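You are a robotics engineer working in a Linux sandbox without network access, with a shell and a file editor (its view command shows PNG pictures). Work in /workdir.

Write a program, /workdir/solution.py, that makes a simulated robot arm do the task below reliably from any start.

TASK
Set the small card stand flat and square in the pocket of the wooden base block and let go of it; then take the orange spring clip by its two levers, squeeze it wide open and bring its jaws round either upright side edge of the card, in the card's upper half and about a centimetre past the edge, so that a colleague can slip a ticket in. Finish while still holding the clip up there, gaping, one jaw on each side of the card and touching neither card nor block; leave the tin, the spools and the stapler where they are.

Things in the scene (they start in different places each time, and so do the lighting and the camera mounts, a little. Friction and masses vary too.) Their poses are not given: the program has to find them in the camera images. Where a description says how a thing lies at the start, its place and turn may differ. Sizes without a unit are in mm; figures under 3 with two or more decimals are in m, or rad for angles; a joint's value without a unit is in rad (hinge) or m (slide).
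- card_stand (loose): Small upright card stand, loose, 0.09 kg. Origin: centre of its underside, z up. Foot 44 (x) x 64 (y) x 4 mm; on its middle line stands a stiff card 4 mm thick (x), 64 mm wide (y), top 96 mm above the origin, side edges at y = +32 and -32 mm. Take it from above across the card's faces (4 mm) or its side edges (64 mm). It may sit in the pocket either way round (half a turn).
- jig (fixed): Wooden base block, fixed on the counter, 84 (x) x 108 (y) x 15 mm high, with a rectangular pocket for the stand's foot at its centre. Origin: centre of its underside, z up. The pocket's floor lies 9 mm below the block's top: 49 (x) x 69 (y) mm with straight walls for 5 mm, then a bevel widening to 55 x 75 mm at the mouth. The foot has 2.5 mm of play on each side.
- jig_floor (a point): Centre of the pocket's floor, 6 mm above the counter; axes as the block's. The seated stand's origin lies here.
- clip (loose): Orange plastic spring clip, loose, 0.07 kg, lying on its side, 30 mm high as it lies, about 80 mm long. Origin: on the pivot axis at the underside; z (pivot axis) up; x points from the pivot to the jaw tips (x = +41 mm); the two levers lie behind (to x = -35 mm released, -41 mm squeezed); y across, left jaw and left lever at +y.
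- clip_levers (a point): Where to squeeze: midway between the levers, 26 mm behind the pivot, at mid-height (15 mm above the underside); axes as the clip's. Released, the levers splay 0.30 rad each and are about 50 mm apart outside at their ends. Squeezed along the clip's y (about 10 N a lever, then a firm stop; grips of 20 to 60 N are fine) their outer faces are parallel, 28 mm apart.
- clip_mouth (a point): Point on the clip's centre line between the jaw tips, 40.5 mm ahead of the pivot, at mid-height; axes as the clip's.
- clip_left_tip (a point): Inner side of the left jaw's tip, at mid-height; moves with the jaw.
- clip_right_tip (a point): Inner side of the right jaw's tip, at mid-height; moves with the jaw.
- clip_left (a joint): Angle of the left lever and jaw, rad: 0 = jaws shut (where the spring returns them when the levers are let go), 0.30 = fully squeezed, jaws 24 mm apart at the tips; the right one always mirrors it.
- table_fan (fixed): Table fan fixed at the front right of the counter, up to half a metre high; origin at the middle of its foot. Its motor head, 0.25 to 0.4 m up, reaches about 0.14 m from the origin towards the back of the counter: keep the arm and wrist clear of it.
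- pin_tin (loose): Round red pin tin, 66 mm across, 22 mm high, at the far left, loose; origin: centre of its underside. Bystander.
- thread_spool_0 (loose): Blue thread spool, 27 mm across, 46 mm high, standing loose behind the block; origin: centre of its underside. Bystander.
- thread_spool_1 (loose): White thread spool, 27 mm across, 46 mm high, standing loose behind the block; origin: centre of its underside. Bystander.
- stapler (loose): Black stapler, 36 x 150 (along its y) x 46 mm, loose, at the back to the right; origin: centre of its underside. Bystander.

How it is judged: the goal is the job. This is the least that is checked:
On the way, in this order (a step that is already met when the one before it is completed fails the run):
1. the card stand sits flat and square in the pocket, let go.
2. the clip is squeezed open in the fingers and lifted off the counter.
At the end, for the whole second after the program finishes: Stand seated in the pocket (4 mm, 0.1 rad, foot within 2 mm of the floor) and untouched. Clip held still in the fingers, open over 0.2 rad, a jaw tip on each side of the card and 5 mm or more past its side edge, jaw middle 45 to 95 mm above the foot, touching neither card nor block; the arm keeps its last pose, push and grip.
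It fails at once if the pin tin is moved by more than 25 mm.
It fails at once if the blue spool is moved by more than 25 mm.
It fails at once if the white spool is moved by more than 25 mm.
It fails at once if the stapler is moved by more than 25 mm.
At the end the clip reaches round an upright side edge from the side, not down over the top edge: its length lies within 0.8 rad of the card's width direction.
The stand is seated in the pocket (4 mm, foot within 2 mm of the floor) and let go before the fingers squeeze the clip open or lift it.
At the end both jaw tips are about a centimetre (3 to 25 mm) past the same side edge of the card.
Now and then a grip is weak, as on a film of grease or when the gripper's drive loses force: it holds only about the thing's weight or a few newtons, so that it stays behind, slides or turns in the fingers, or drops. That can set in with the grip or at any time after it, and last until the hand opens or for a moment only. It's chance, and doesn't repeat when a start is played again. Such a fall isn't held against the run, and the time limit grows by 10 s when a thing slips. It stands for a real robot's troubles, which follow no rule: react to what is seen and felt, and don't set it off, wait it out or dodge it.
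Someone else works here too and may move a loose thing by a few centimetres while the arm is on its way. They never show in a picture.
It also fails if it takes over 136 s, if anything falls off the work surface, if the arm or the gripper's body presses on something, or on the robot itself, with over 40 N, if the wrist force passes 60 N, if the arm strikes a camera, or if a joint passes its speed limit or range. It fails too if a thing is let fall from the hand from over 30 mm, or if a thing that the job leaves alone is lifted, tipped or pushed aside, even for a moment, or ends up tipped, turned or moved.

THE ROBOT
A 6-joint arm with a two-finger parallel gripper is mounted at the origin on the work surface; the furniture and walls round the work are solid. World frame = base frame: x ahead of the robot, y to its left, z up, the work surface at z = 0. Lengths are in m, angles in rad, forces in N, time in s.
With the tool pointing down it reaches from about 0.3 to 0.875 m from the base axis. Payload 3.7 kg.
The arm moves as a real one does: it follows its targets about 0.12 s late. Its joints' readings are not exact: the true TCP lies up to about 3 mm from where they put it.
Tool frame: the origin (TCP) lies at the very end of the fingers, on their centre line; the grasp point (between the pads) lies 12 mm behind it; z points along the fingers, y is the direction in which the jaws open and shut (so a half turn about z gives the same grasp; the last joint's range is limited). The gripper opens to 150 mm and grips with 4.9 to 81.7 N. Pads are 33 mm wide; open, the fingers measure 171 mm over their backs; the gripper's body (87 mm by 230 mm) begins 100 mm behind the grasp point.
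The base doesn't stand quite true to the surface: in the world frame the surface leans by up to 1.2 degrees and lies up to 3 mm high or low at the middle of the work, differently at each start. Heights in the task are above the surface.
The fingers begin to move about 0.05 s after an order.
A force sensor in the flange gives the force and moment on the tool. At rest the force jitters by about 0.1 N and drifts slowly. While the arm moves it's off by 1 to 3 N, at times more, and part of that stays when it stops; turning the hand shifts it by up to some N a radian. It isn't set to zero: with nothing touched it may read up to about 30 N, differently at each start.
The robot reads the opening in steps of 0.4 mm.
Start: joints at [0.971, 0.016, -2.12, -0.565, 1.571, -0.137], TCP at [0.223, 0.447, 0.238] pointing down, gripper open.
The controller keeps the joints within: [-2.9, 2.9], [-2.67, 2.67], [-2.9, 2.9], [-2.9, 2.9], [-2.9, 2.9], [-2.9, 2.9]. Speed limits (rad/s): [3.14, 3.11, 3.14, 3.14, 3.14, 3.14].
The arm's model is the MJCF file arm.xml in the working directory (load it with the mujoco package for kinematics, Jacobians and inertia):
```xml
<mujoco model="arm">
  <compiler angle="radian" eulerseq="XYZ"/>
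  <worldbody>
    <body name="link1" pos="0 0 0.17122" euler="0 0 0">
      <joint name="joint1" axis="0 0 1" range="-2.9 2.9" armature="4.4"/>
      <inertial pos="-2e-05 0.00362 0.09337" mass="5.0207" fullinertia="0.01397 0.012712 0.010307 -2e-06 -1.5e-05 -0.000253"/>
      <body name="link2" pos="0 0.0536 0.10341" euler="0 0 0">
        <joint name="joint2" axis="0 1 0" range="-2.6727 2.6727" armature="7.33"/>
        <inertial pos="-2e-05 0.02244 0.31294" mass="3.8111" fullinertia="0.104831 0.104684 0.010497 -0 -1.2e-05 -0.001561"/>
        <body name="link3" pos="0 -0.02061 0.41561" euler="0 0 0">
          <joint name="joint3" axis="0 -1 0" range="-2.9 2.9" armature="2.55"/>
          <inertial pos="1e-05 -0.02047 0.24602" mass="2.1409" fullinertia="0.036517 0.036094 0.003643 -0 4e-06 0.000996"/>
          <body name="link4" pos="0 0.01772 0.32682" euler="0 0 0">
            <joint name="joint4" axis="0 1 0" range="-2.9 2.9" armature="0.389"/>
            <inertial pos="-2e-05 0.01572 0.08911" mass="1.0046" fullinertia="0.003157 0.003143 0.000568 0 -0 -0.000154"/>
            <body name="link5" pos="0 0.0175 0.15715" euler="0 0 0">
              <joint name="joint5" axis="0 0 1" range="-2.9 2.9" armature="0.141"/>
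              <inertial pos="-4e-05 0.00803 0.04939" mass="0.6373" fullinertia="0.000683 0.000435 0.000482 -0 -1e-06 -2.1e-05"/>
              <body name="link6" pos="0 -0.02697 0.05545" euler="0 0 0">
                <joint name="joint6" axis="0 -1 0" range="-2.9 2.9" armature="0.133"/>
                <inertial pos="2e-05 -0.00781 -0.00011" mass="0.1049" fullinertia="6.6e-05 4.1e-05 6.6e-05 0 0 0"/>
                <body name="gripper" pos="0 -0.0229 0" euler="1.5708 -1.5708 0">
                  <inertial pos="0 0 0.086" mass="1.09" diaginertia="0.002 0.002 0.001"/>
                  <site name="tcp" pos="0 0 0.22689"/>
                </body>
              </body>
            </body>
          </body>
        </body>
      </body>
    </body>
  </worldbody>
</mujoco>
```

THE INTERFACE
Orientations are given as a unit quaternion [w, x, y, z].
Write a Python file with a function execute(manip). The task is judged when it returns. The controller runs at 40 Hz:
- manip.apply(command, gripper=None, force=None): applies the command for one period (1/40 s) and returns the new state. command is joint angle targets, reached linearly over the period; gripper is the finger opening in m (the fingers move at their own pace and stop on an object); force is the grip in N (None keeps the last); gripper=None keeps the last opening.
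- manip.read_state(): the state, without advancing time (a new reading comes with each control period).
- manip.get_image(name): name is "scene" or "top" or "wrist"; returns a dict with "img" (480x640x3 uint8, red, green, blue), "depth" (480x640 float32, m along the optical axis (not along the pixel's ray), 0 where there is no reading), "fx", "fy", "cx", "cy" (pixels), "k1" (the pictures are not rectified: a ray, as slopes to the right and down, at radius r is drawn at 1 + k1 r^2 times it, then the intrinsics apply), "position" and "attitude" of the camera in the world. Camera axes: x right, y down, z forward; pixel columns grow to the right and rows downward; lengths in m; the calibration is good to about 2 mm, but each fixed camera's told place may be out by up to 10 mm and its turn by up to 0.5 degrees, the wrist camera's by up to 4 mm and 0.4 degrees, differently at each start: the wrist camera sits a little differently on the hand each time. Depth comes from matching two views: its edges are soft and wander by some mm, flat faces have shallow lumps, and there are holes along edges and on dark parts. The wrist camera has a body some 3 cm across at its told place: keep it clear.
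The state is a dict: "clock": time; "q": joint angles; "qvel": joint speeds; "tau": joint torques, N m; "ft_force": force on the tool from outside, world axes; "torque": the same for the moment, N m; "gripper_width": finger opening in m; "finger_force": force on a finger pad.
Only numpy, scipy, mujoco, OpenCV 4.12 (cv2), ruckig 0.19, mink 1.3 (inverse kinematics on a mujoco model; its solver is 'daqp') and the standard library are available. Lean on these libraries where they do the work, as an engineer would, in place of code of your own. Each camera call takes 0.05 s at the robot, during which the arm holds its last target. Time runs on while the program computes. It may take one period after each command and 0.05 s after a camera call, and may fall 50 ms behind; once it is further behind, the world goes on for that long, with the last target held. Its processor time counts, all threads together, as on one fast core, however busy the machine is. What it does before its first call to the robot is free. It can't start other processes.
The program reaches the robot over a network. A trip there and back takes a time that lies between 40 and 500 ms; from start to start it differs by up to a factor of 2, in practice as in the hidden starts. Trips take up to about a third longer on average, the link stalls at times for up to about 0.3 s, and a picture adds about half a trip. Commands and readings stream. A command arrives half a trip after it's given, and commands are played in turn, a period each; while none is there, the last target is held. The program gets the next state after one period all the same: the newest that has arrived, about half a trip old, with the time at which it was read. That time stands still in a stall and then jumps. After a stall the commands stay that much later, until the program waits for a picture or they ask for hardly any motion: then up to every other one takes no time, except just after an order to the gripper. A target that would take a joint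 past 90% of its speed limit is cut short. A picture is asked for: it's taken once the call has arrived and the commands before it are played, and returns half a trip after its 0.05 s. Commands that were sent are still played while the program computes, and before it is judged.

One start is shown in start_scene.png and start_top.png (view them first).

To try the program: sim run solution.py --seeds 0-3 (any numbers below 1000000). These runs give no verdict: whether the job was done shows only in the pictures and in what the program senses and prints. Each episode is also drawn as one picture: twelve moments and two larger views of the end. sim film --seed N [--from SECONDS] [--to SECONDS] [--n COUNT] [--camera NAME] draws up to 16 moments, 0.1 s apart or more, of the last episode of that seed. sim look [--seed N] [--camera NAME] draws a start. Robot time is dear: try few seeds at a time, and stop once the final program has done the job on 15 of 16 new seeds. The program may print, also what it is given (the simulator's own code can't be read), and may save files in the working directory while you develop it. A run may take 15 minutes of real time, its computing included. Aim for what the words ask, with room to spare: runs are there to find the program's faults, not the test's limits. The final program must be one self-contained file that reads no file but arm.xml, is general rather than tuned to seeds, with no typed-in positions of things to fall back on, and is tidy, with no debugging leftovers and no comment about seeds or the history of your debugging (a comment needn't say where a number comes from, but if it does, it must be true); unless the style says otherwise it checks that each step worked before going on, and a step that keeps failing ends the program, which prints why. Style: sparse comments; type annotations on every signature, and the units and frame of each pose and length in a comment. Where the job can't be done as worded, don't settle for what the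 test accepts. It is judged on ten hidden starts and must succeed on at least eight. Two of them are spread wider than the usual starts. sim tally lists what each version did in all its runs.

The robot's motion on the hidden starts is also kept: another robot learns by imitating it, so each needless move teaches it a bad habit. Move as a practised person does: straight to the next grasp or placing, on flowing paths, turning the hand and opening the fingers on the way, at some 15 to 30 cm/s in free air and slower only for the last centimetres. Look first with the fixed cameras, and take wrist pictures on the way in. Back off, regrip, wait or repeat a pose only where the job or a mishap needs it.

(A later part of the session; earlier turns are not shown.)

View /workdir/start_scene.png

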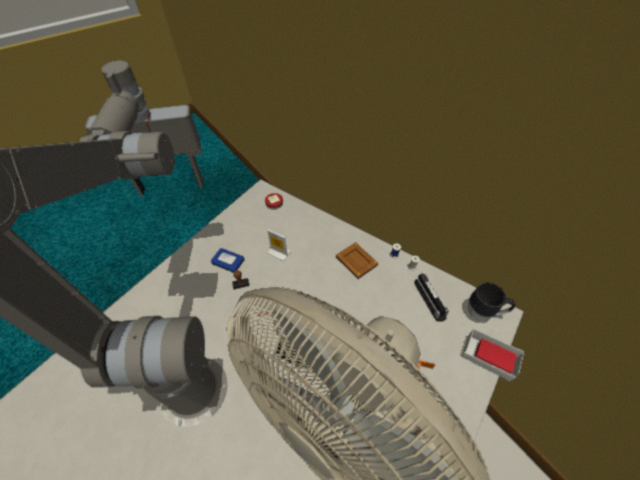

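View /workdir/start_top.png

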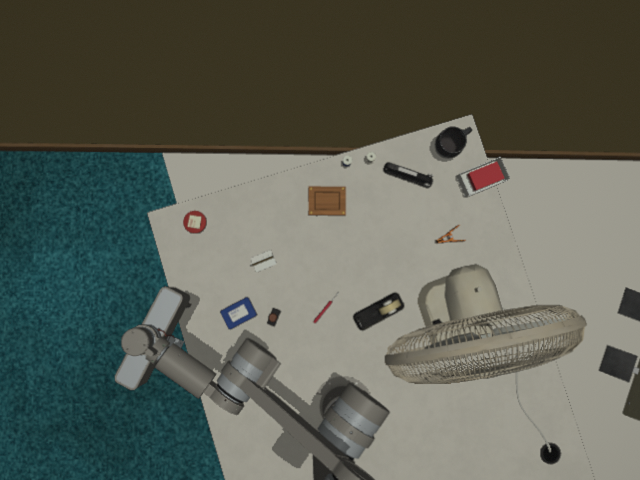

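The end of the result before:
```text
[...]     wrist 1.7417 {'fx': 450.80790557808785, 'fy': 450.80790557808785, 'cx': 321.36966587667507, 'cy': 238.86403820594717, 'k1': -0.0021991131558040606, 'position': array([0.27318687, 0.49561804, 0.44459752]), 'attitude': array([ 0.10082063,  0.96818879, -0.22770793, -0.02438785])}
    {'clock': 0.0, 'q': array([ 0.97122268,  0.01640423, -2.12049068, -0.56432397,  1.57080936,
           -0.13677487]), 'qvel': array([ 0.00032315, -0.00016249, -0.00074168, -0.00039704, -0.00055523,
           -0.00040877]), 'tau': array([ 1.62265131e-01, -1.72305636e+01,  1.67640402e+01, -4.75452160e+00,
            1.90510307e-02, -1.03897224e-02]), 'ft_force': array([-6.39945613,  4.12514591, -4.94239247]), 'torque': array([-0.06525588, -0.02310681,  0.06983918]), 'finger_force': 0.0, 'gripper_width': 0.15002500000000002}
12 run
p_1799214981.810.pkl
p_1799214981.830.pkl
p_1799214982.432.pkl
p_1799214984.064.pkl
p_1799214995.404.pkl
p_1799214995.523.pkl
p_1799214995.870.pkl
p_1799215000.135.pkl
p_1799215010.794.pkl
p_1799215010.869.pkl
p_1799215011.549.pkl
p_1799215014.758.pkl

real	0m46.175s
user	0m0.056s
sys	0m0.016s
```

```bash
cd /workdir; cat > dev.py <<'E'
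import pickle,glob,numpy as np,cv2,mujoco
from scipy.spatial.transform import Rotation as Rot
def R(q): return Rot.from_quat([q[1],q[2],q[3],q[0]]).as_matrix()
def cloud(im):
    v,u=np.mgrid[0:480,0:640]
    x=(u-im['cx'])/im['fx'];y=(v-im['cy'])/im['fy']
    a,b=x.copy(),y.copy()
    for _ in range(4):
        f=1+im['k1']*(a*a+b*b);a=x/f;b=y/f
    d=im['depth']
    return np.stack([a*d,b*d,d],-1)@R(im['attitude']).T+im['position']
def hm(z,lo,hi,valid=None):
    c=cv2.applyColorMap((np.clip((z-lo)/(hi-lo),0,1)*255).astype(np.uint8),cv2.COLORMAP_TURBO)
    if valid is not None: c[~valid]=0
    return c
E
python -c "
from dev import *
fs=sorted(glob.glob('data/p_*'))
rows=[]
for f in fs[:4]:
    d=pickle.load(open(f,'rb'));im=d['top'];P=cloud(im)
    s=np.s_[100:300,140:540]
    a=np.hstack([im['img'][...,::-1][s],hm(P[...,2],-.02,.1,im['depth']>0)[s]])
    rows.append(cv2.resize(a,None,fx=2.4,fy=2.4,interpolation=cv2.INTER_NEAREST))
cv2.imwrite('pics/m.png',np.vstack(rows))
rows=[]
for f in fs[:2]:
    d=pickle.load(open(f,'rb'))
    r=[]
    for n in ['scene','wrist']:
        im=d[n];P=cloud(im);r.append(hm(P[...,2],-.02,.1,im['depth']>0))
    im=d['top'];P=cloud(im);r.append(hm(P[...,2],-.1,.6,im['depth']>0))
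    rows.append(np.hstack(r))
cv2.imwrite('pics/m2.png',np.vstack(rows))
m=mujoco.MjModel.from_xml_path('arm.xml');D=mujoco.MjData(m);D.qpos[:]=d['s']['q'];mujoco.mj_forward(m,D)
p=D.site_xpos[0];Rt=D.site_xmat[0].reshape(3,3);print(p,Rt,D.xpos);im=d['wrist']
print(Rt.T@(im['position']-p),Rt.T@R(im['attitude']))
P=cloud(d['top'])
for uv in [(150,213),(470,110),(470,280),(400,350),(580,320),(480,340),(240,310),(380,305),(450,135),(485,170),(300,140),(300,60),(600,100)]: print(uv,P[uv[1],uv[0]])
"
```

View /workdir/pics/m.png

View /workdir/pics/m2.png

```text
[0.22287758 0.44695294 0.23775584] [[ 4.46450539e-01  8.94807702e-01 -1.04571531e-03]
 [ 8.94806528e-01 -4.46451677e-01 -1.47546074e-03]
 [-1.78711499e-03 -2.76992648e-04 -9.99998365e-01]] [[ 0.          0.          0.        ]
 [ 0.          0.          0.17122   ]
 [-0.04425031  0.03024682  0.27463   ]
 [-0.02338532  0.02424903  0.690184  ]
 [ 0.1176429   0.26197107  0.5148997 ]
 [ 0.19187609  0.40158384  0.51461562]
 [ 0.22313871  0.44732154  0.48754543]
 [ 0.22311484  0.44728771  0.46464547]]
[ 0.0656396   0.02323409 -0.2069677 ] [[ 6.74845638e-04 -9.78848540e-01 -2.04585142e-01]
 [ 9.99999243e-01  8.71068926e-04 -8.69072983e-04]
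 [ 1.02889858e-03 -2.04584401e-01  9.78848387e-01]]
(150, 213) [ 0.654587    0.74286625 -0.68634632]
(470, 110) [0.26429795 0.08985917 1.87815892]
(470, 280) [ 0.3280793  -0.27197137  0.35854333]
(400, 350) [0.26429795 0.08985917 1.87815892]
(580, 320) [ 0.2342792  -0.47342393  0.48698982]
(480, 340) [ 0.19835615 -0.24495377  0.53831473]
(240, 310) [ 0.26587153  0.30485299 -0.00236594]
(380, 305) [ 0.27511347 -0.09493668  0.01447401]
(450, 135) [ 0.76251177 -0.30856488  0.03344191]
(485, 170) [ 0.65848502 -0.406651    0.03030678]
(300, 140) [ 0.90183387  0.1382774  -0.52811392]
(300, 60) [0.90190218 0.12014145 0.26888153]
(600, 100) [ 0.89665158 -0.80221689 -0.06632898]
```

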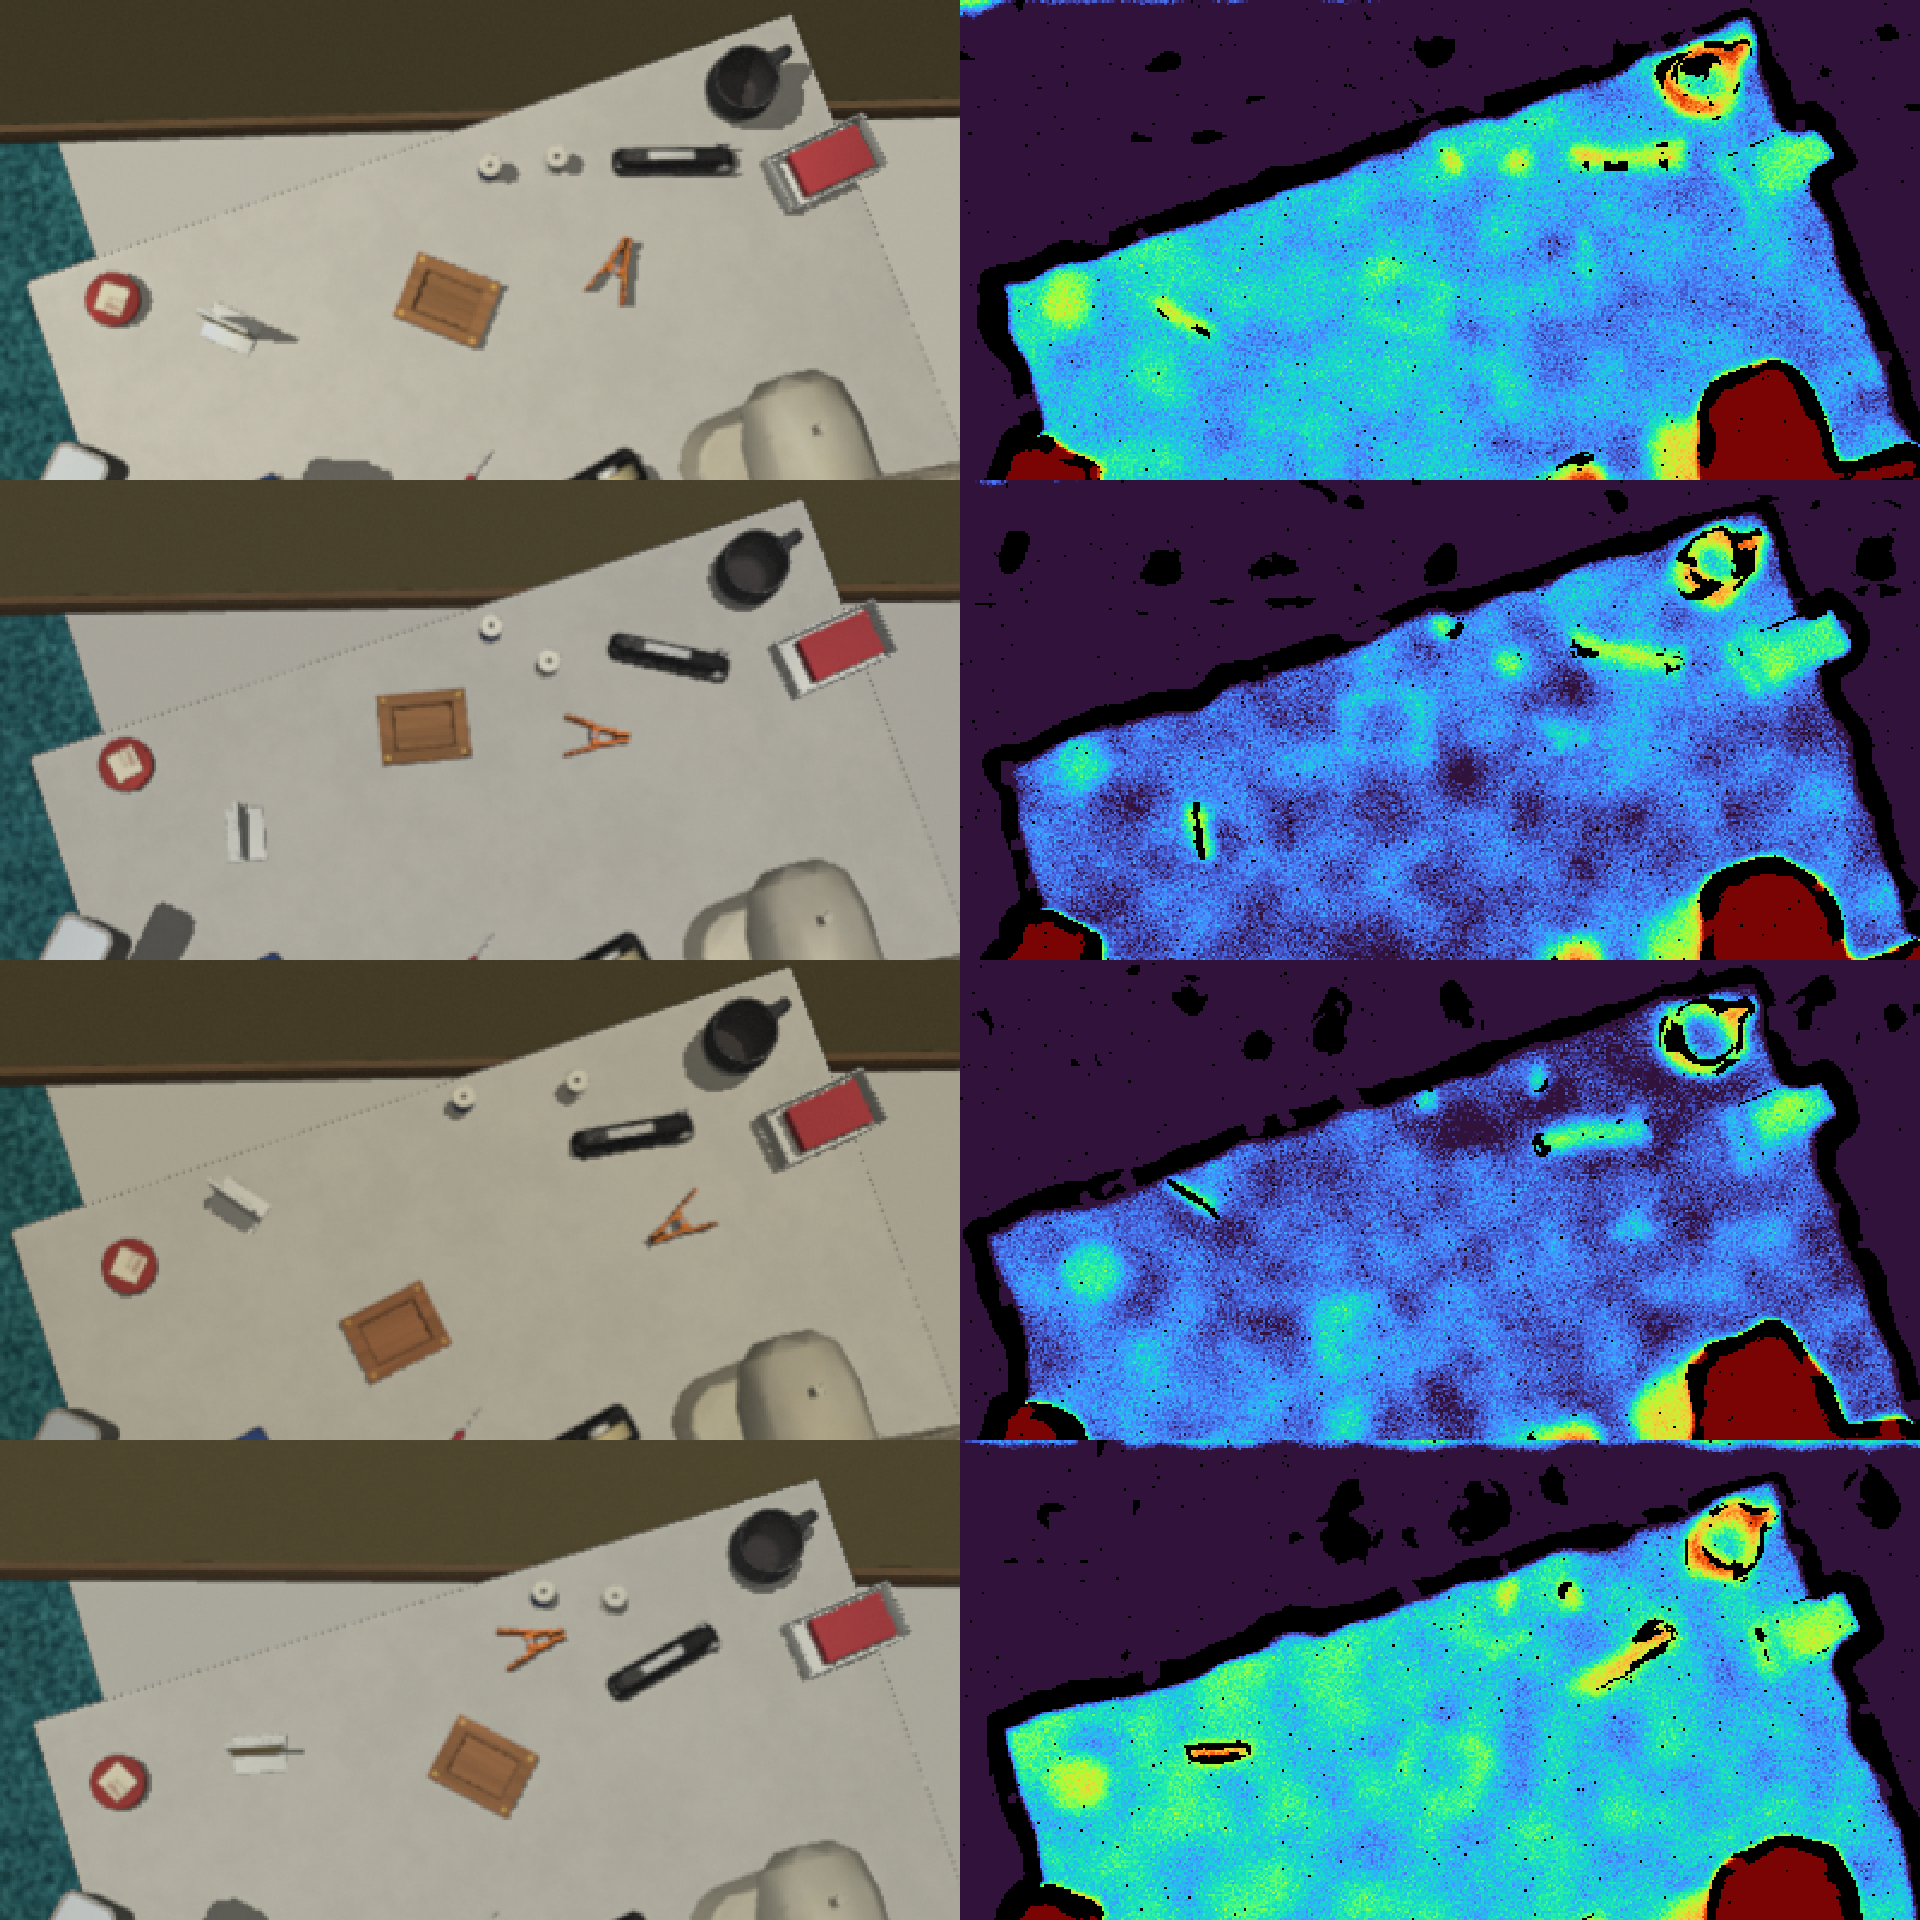

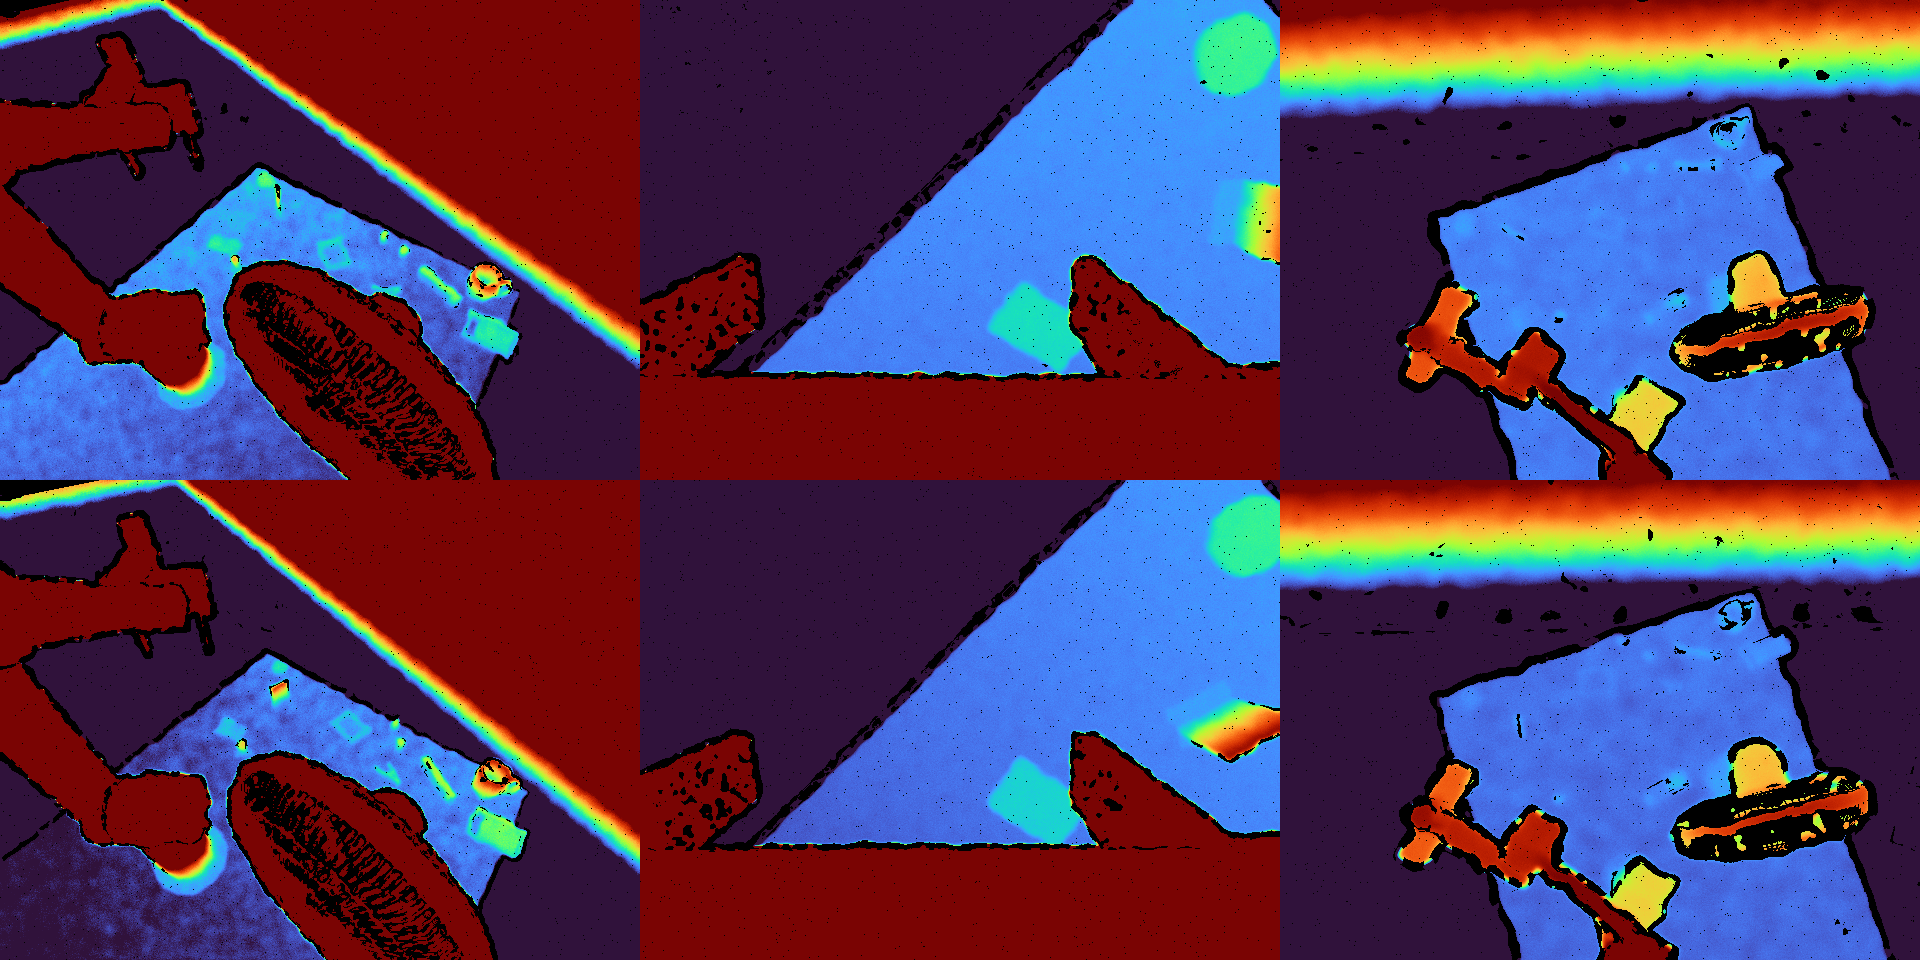

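```bash
cd /workdir; cat >> dev.py <<'E'
def proj(im,P):
    c=(P-im['position'])@R(im['attitude']);a=c[...,:2]/c[...,2:]
    a=a*(1+im['k1']*(a*a).sum(-1,keepdims=True))
    return a*[im['fx'],im['fy']]+[im['cx'],im['cy']]
E
python -c "
from dev import *
fs=sorted(glob.glob('data/p_*'))
X,Y=np.meshgrid(np.arange(.9,.2,-.002),np.arange(.55,-.5,-.002),indexing='ij')
G=np.stack([X,Y,X*0+.01],-1)
A=[];B=[]
for f in fs:
    d=pickle.load(open(f,'rb'));im=d['top'];uv=proj(im,G).astype(np.float32)
    o=cv2.remap(im['img'][...,::-1].copy(),uv,None,cv2.INTER_LINEAR)
    for x in np.arange(.3,.9,.1): cv2.line(o,(0,int((.9-x)*500)),(8,int((.9-x)*500)),(0,255,0))
    for y in np.arange(-.4,.55,.1): cv2.line(o,(int((.55-y)*500),0),(int((.55-y)*500),8),(0,255,0))
    A.append(o)
    z=cloud(im)[...,2]; ok=im['depth']>0; z=np.where(ok,z,0).astype(np.float32)
    m=ok&(abs(z)<.05)&(cloud(im)[...,0]<.8);z0=np.median(z[m])
    B.append(cv2.remap(hm(z-z0,-.02,.1,ok),uv,None,cv2.INTER_NEAREST))
for n,L in(('m',A),('m2',B)): cv2.imwrite(f'pics/{n}.png',np.vstack([np.hstack(L[i:i+3]) for i in range(0,12,3)]))
o=np.zeros((700,1400,3),np.uint8)
for k,f in enumerate(fs[:2]):
  d=pickle.load(open(f,'rb'))
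  for n in ['top','scene']:
    P=cloud(d[n])[d[n]['depth']>0];P=P[(P[:,2]>.06)&(P[:,0]<.6)&(P[:,0]>-.1)&(abs(P[:,1]+.2)<.35)];P=P[np.argsort(P[:,2])]
    o[((.6-P[:,0])*999).astype(int),((.15-P[:,1])*999).astype(int)+700*k]=hm(P[:,2:3],0,.6)[:,0]
cv2.imwrite('pics/m3.png',o)
"
```

View /workdir/pics/m.png

View /workdir/pics/m2.png

View /workdir/pics/m3.png

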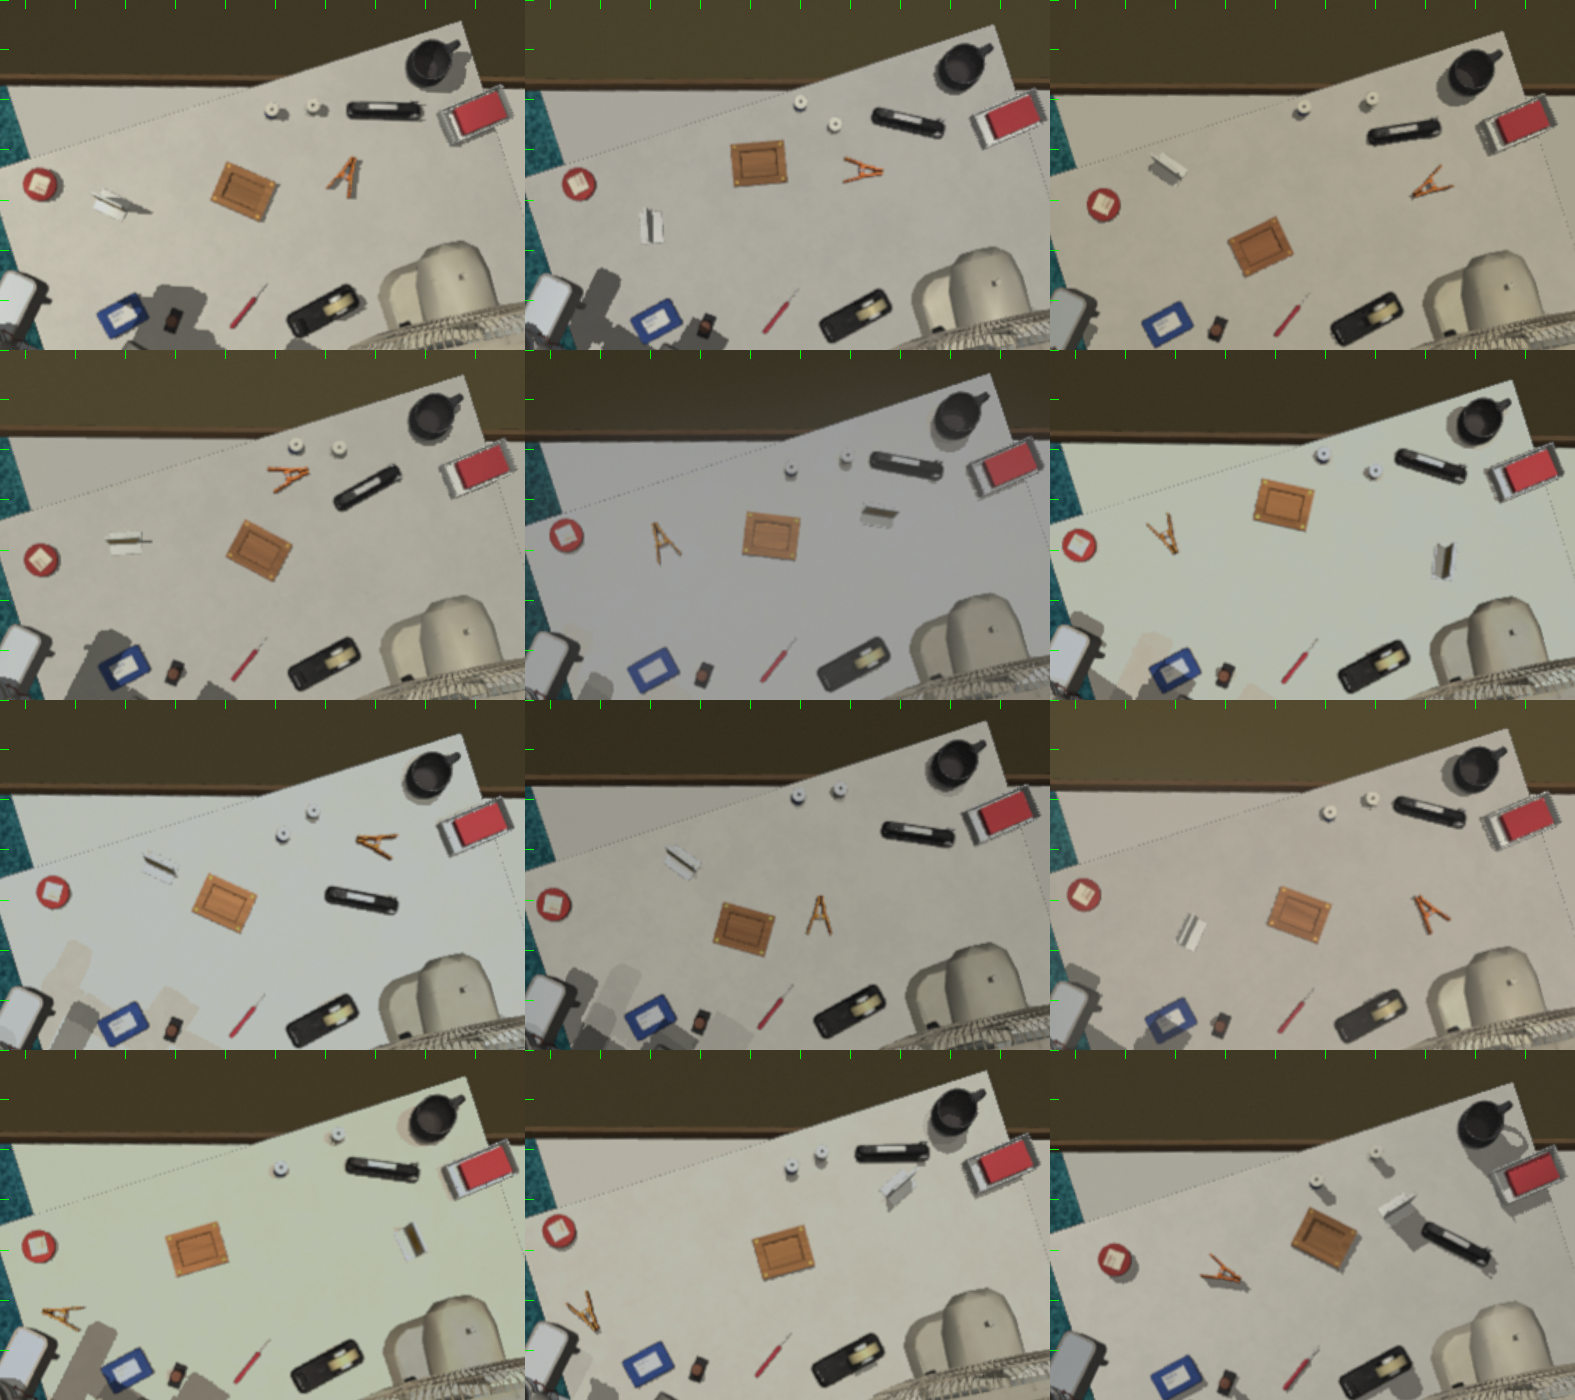

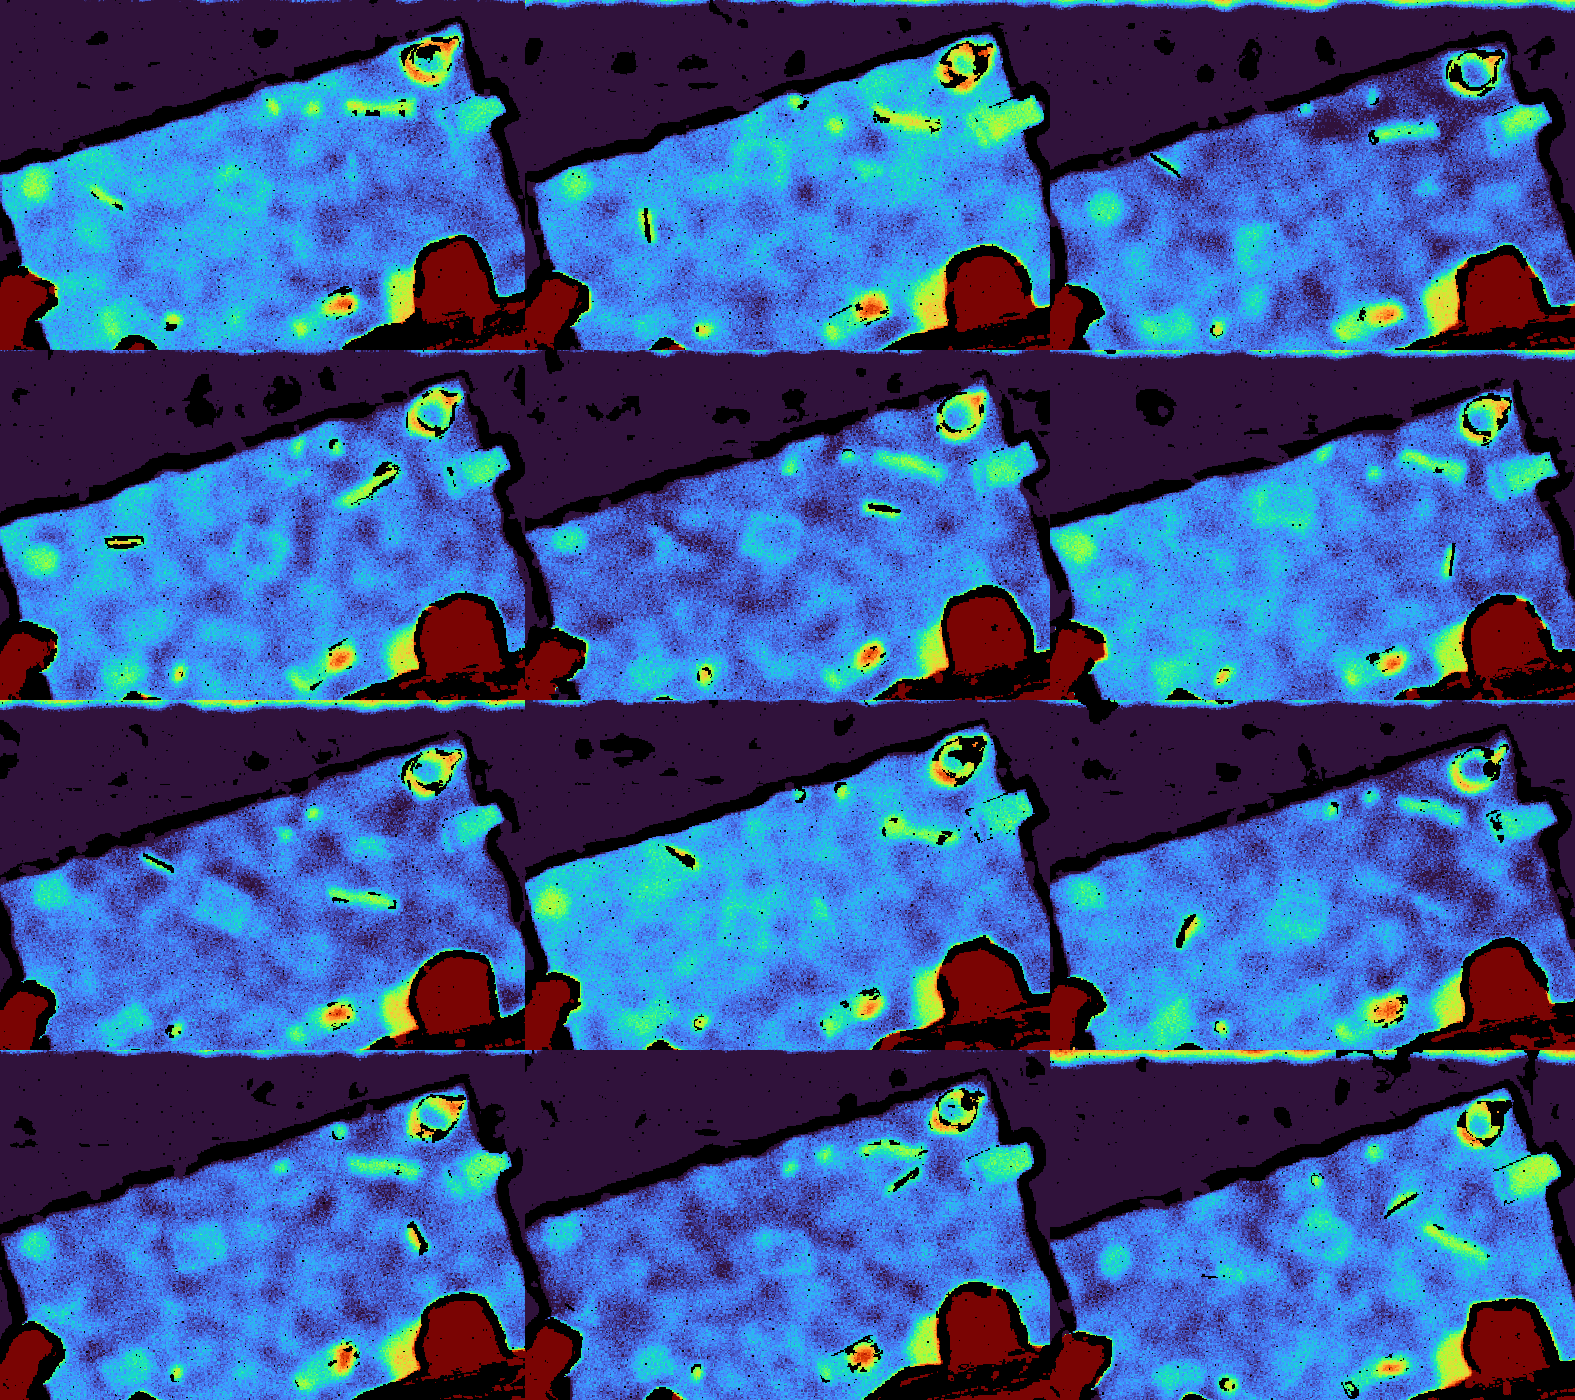

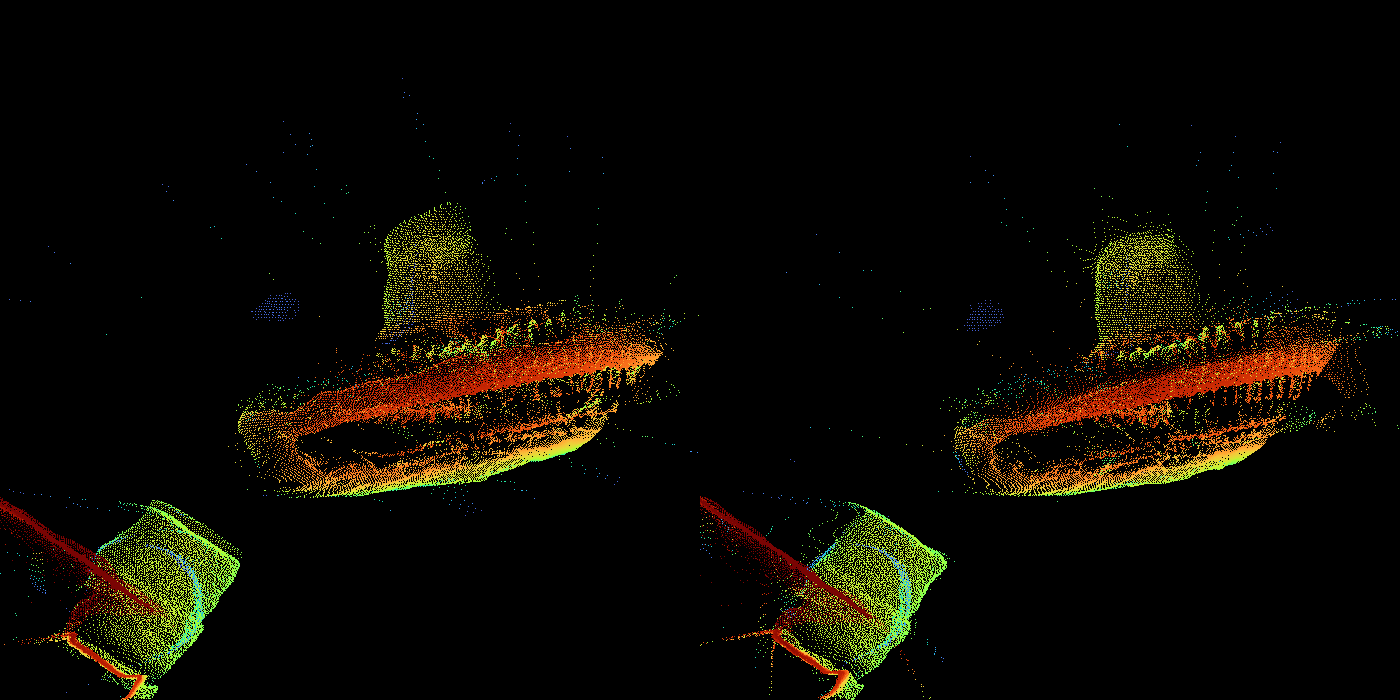

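```bash
cd /workdir; python -c "
from dev import *
fs=sorted(glob.glob('data/p_*'))
m=mujoco.MjModel.from_xml_path('arm.xml');D=mujoco.MjData(m)
o=np.zeros((1500,1300,3),np.uint8)
for f in fs[:3]:
  d=pickle.load(open(f,'rb'));D.qpos[:]=d['s']['q'];mujoco.mj_forward(m,D)
  R1=D.xmat[1].reshape(3,3)
  for n,c in [('scene',(0,200,255)),('top',(255,200,0))]:
    P=cloud(d[n])[d[n]['depth']>0]@R1
    P=P[(P[:,2]>.1)&(abs(P[:,1])<.16)&(P[:,0]>-.15)&(P[:,0]<.7)&(P[:,2]<.85)]
    o[((.85-P[:,2])*1400).astype(int),((P[:,0]+.15)*1400).astype(int)]=c
    o[1050+((.16-P[:,1])*1400).astype(int),((P[:,0]+.15)*1400).astype(int)]=c
for p in list(D.xpos@R1)+[D.site_xpos[0]@R1]:
  cv2.circle(o,(int((p[0]+.15)*1400),int((.85-p[2])*1400)),5,(0,0,255),-1);cv2.circle(o,(int((p[0]+.15)*1400),1050+int((.16-p[1])*1400)),5,(0,0,255),-1)
cv2.imwrite('pics/m3.png',o)
for f in fs:
  d=pickle.load(open(f,'rb'));im=d['top'];h=cv2.cvtColor(im['img'],cv2.COLOR_RGB2HSV)
  m=((h[...,0]>4)&(h[...,0]<24)&(h[...,1]>90)&(h[...,2]>80)).astype(np.uint8)
  n,l,s,c=cv2.connectedComponentsWithStats(m)
  print([(s[i,4].item(),c[i].astype(int).tolist(),np.median(h[l==i],0).tolist()) for i in range(1,n) if s[i,4]>25 and c[i][1]>150])
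"
```

View /workdir/pics/m3.png

```text
[(1038, [174, 152], [16.0, 118.0, 96.0]), (149, [396, 210], [12.0, 158.0, 154.0]), (1052, [325, 224], [14.0, 141.0, 142.0])]
[(1029, [315, 202], [14.0, 134.0, 129.0]), (136, [388, 205], [11.0, 157.5, 157.0])]
[(133, [422, 209], [12.0, 153.0, 148.0]), (1092, [304, 254], [13.0, 146.0, 128.0]), (38, [273, 313], [10.0, 118.0, 97.0])]
[(1182, [184, 151], [16.0, 114.0, 90.0]), (438, [566, 154], [16.0, 115.0, 90.0]), (155, [361, 183], [12.0, 166.0, 157.0]), (1074, [340, 235], [13.0, 136.0, 135.0]), (40, [280, 322], [9.5, 109.0, 100.5])]
[(1014, [322, 217], [14.0, 113.0, 137.0]), (78, [246, 218], [16.0, 119.5, 137.5])]
[(830, [172, 155], [16.0, 110.0, 87.0]), (1016, [316, 199], [14.0, 146.0, 153.0]), (105, [236, 223], [15.0, 144.0, 144.0]), (44, [277, 319], [9.0, 117.5, 113.5])]
[(389, [556, 150], [17.0, 112.0, 88.0]), (930, [174, 159], [17.0, 112.0, 88.0]), (122, [412, 190], [15.0, 158.5, 137.5]), (1067, [309, 236], [14.0, 139.0, 164.0]), (40, [275, 328], [10.0, 113.0, 103.0])]
[(60, [349, 237], [16.0, 147.0, 130.0]), (61, [357, 237], [15.0, 150.0, 124.0]), (1067, [300, 248], [14.0, 140.0, 115.0]), (34, [269, 315], [10.0, 113.0, 95.0])]
[(1037, [324, 237], [13.0, 126.0, 149.0]), (159, [413, 233], [11.0, 151.0, 144.0])]
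[(939, [171, 157], [17.0, 108.0, 88.0]), (1072, [288, 232], [13.0, 147.0, 161.0]), (116, [194, 280], [17.0, 146.0, 149.0]), (27, [399, 301], [22.0, 93.0, 157.0]), (28, [386, 310], [22.0, 94.0, 146.0]), (45, [276, 321], [10.0, 122.0, 115.0])]
[(904, [175, 150], [16.0, 115.0, 89.0]), (351, [562, 154], [16.0, 116.0, 88.0]), (1058, [341, 235], [14.0, 143.0, 145.0]), (124, [204, 276], [16.0, 150.0, 147.0]), (38, [280, 315], [10.0, 115.0, 106.5])]
[(922, [172, 156], [16.0, 117.0, 90.0]), (370, [562, 160], [16.0, 118.0, 87.0]), (1042, [348, 224], [14.0, 138.0, 121.0]), (120, [276, 247], [11.0, 150.0, 144.0]), (33, [276, 325], [9.0, 111.0, 96.0])]
```

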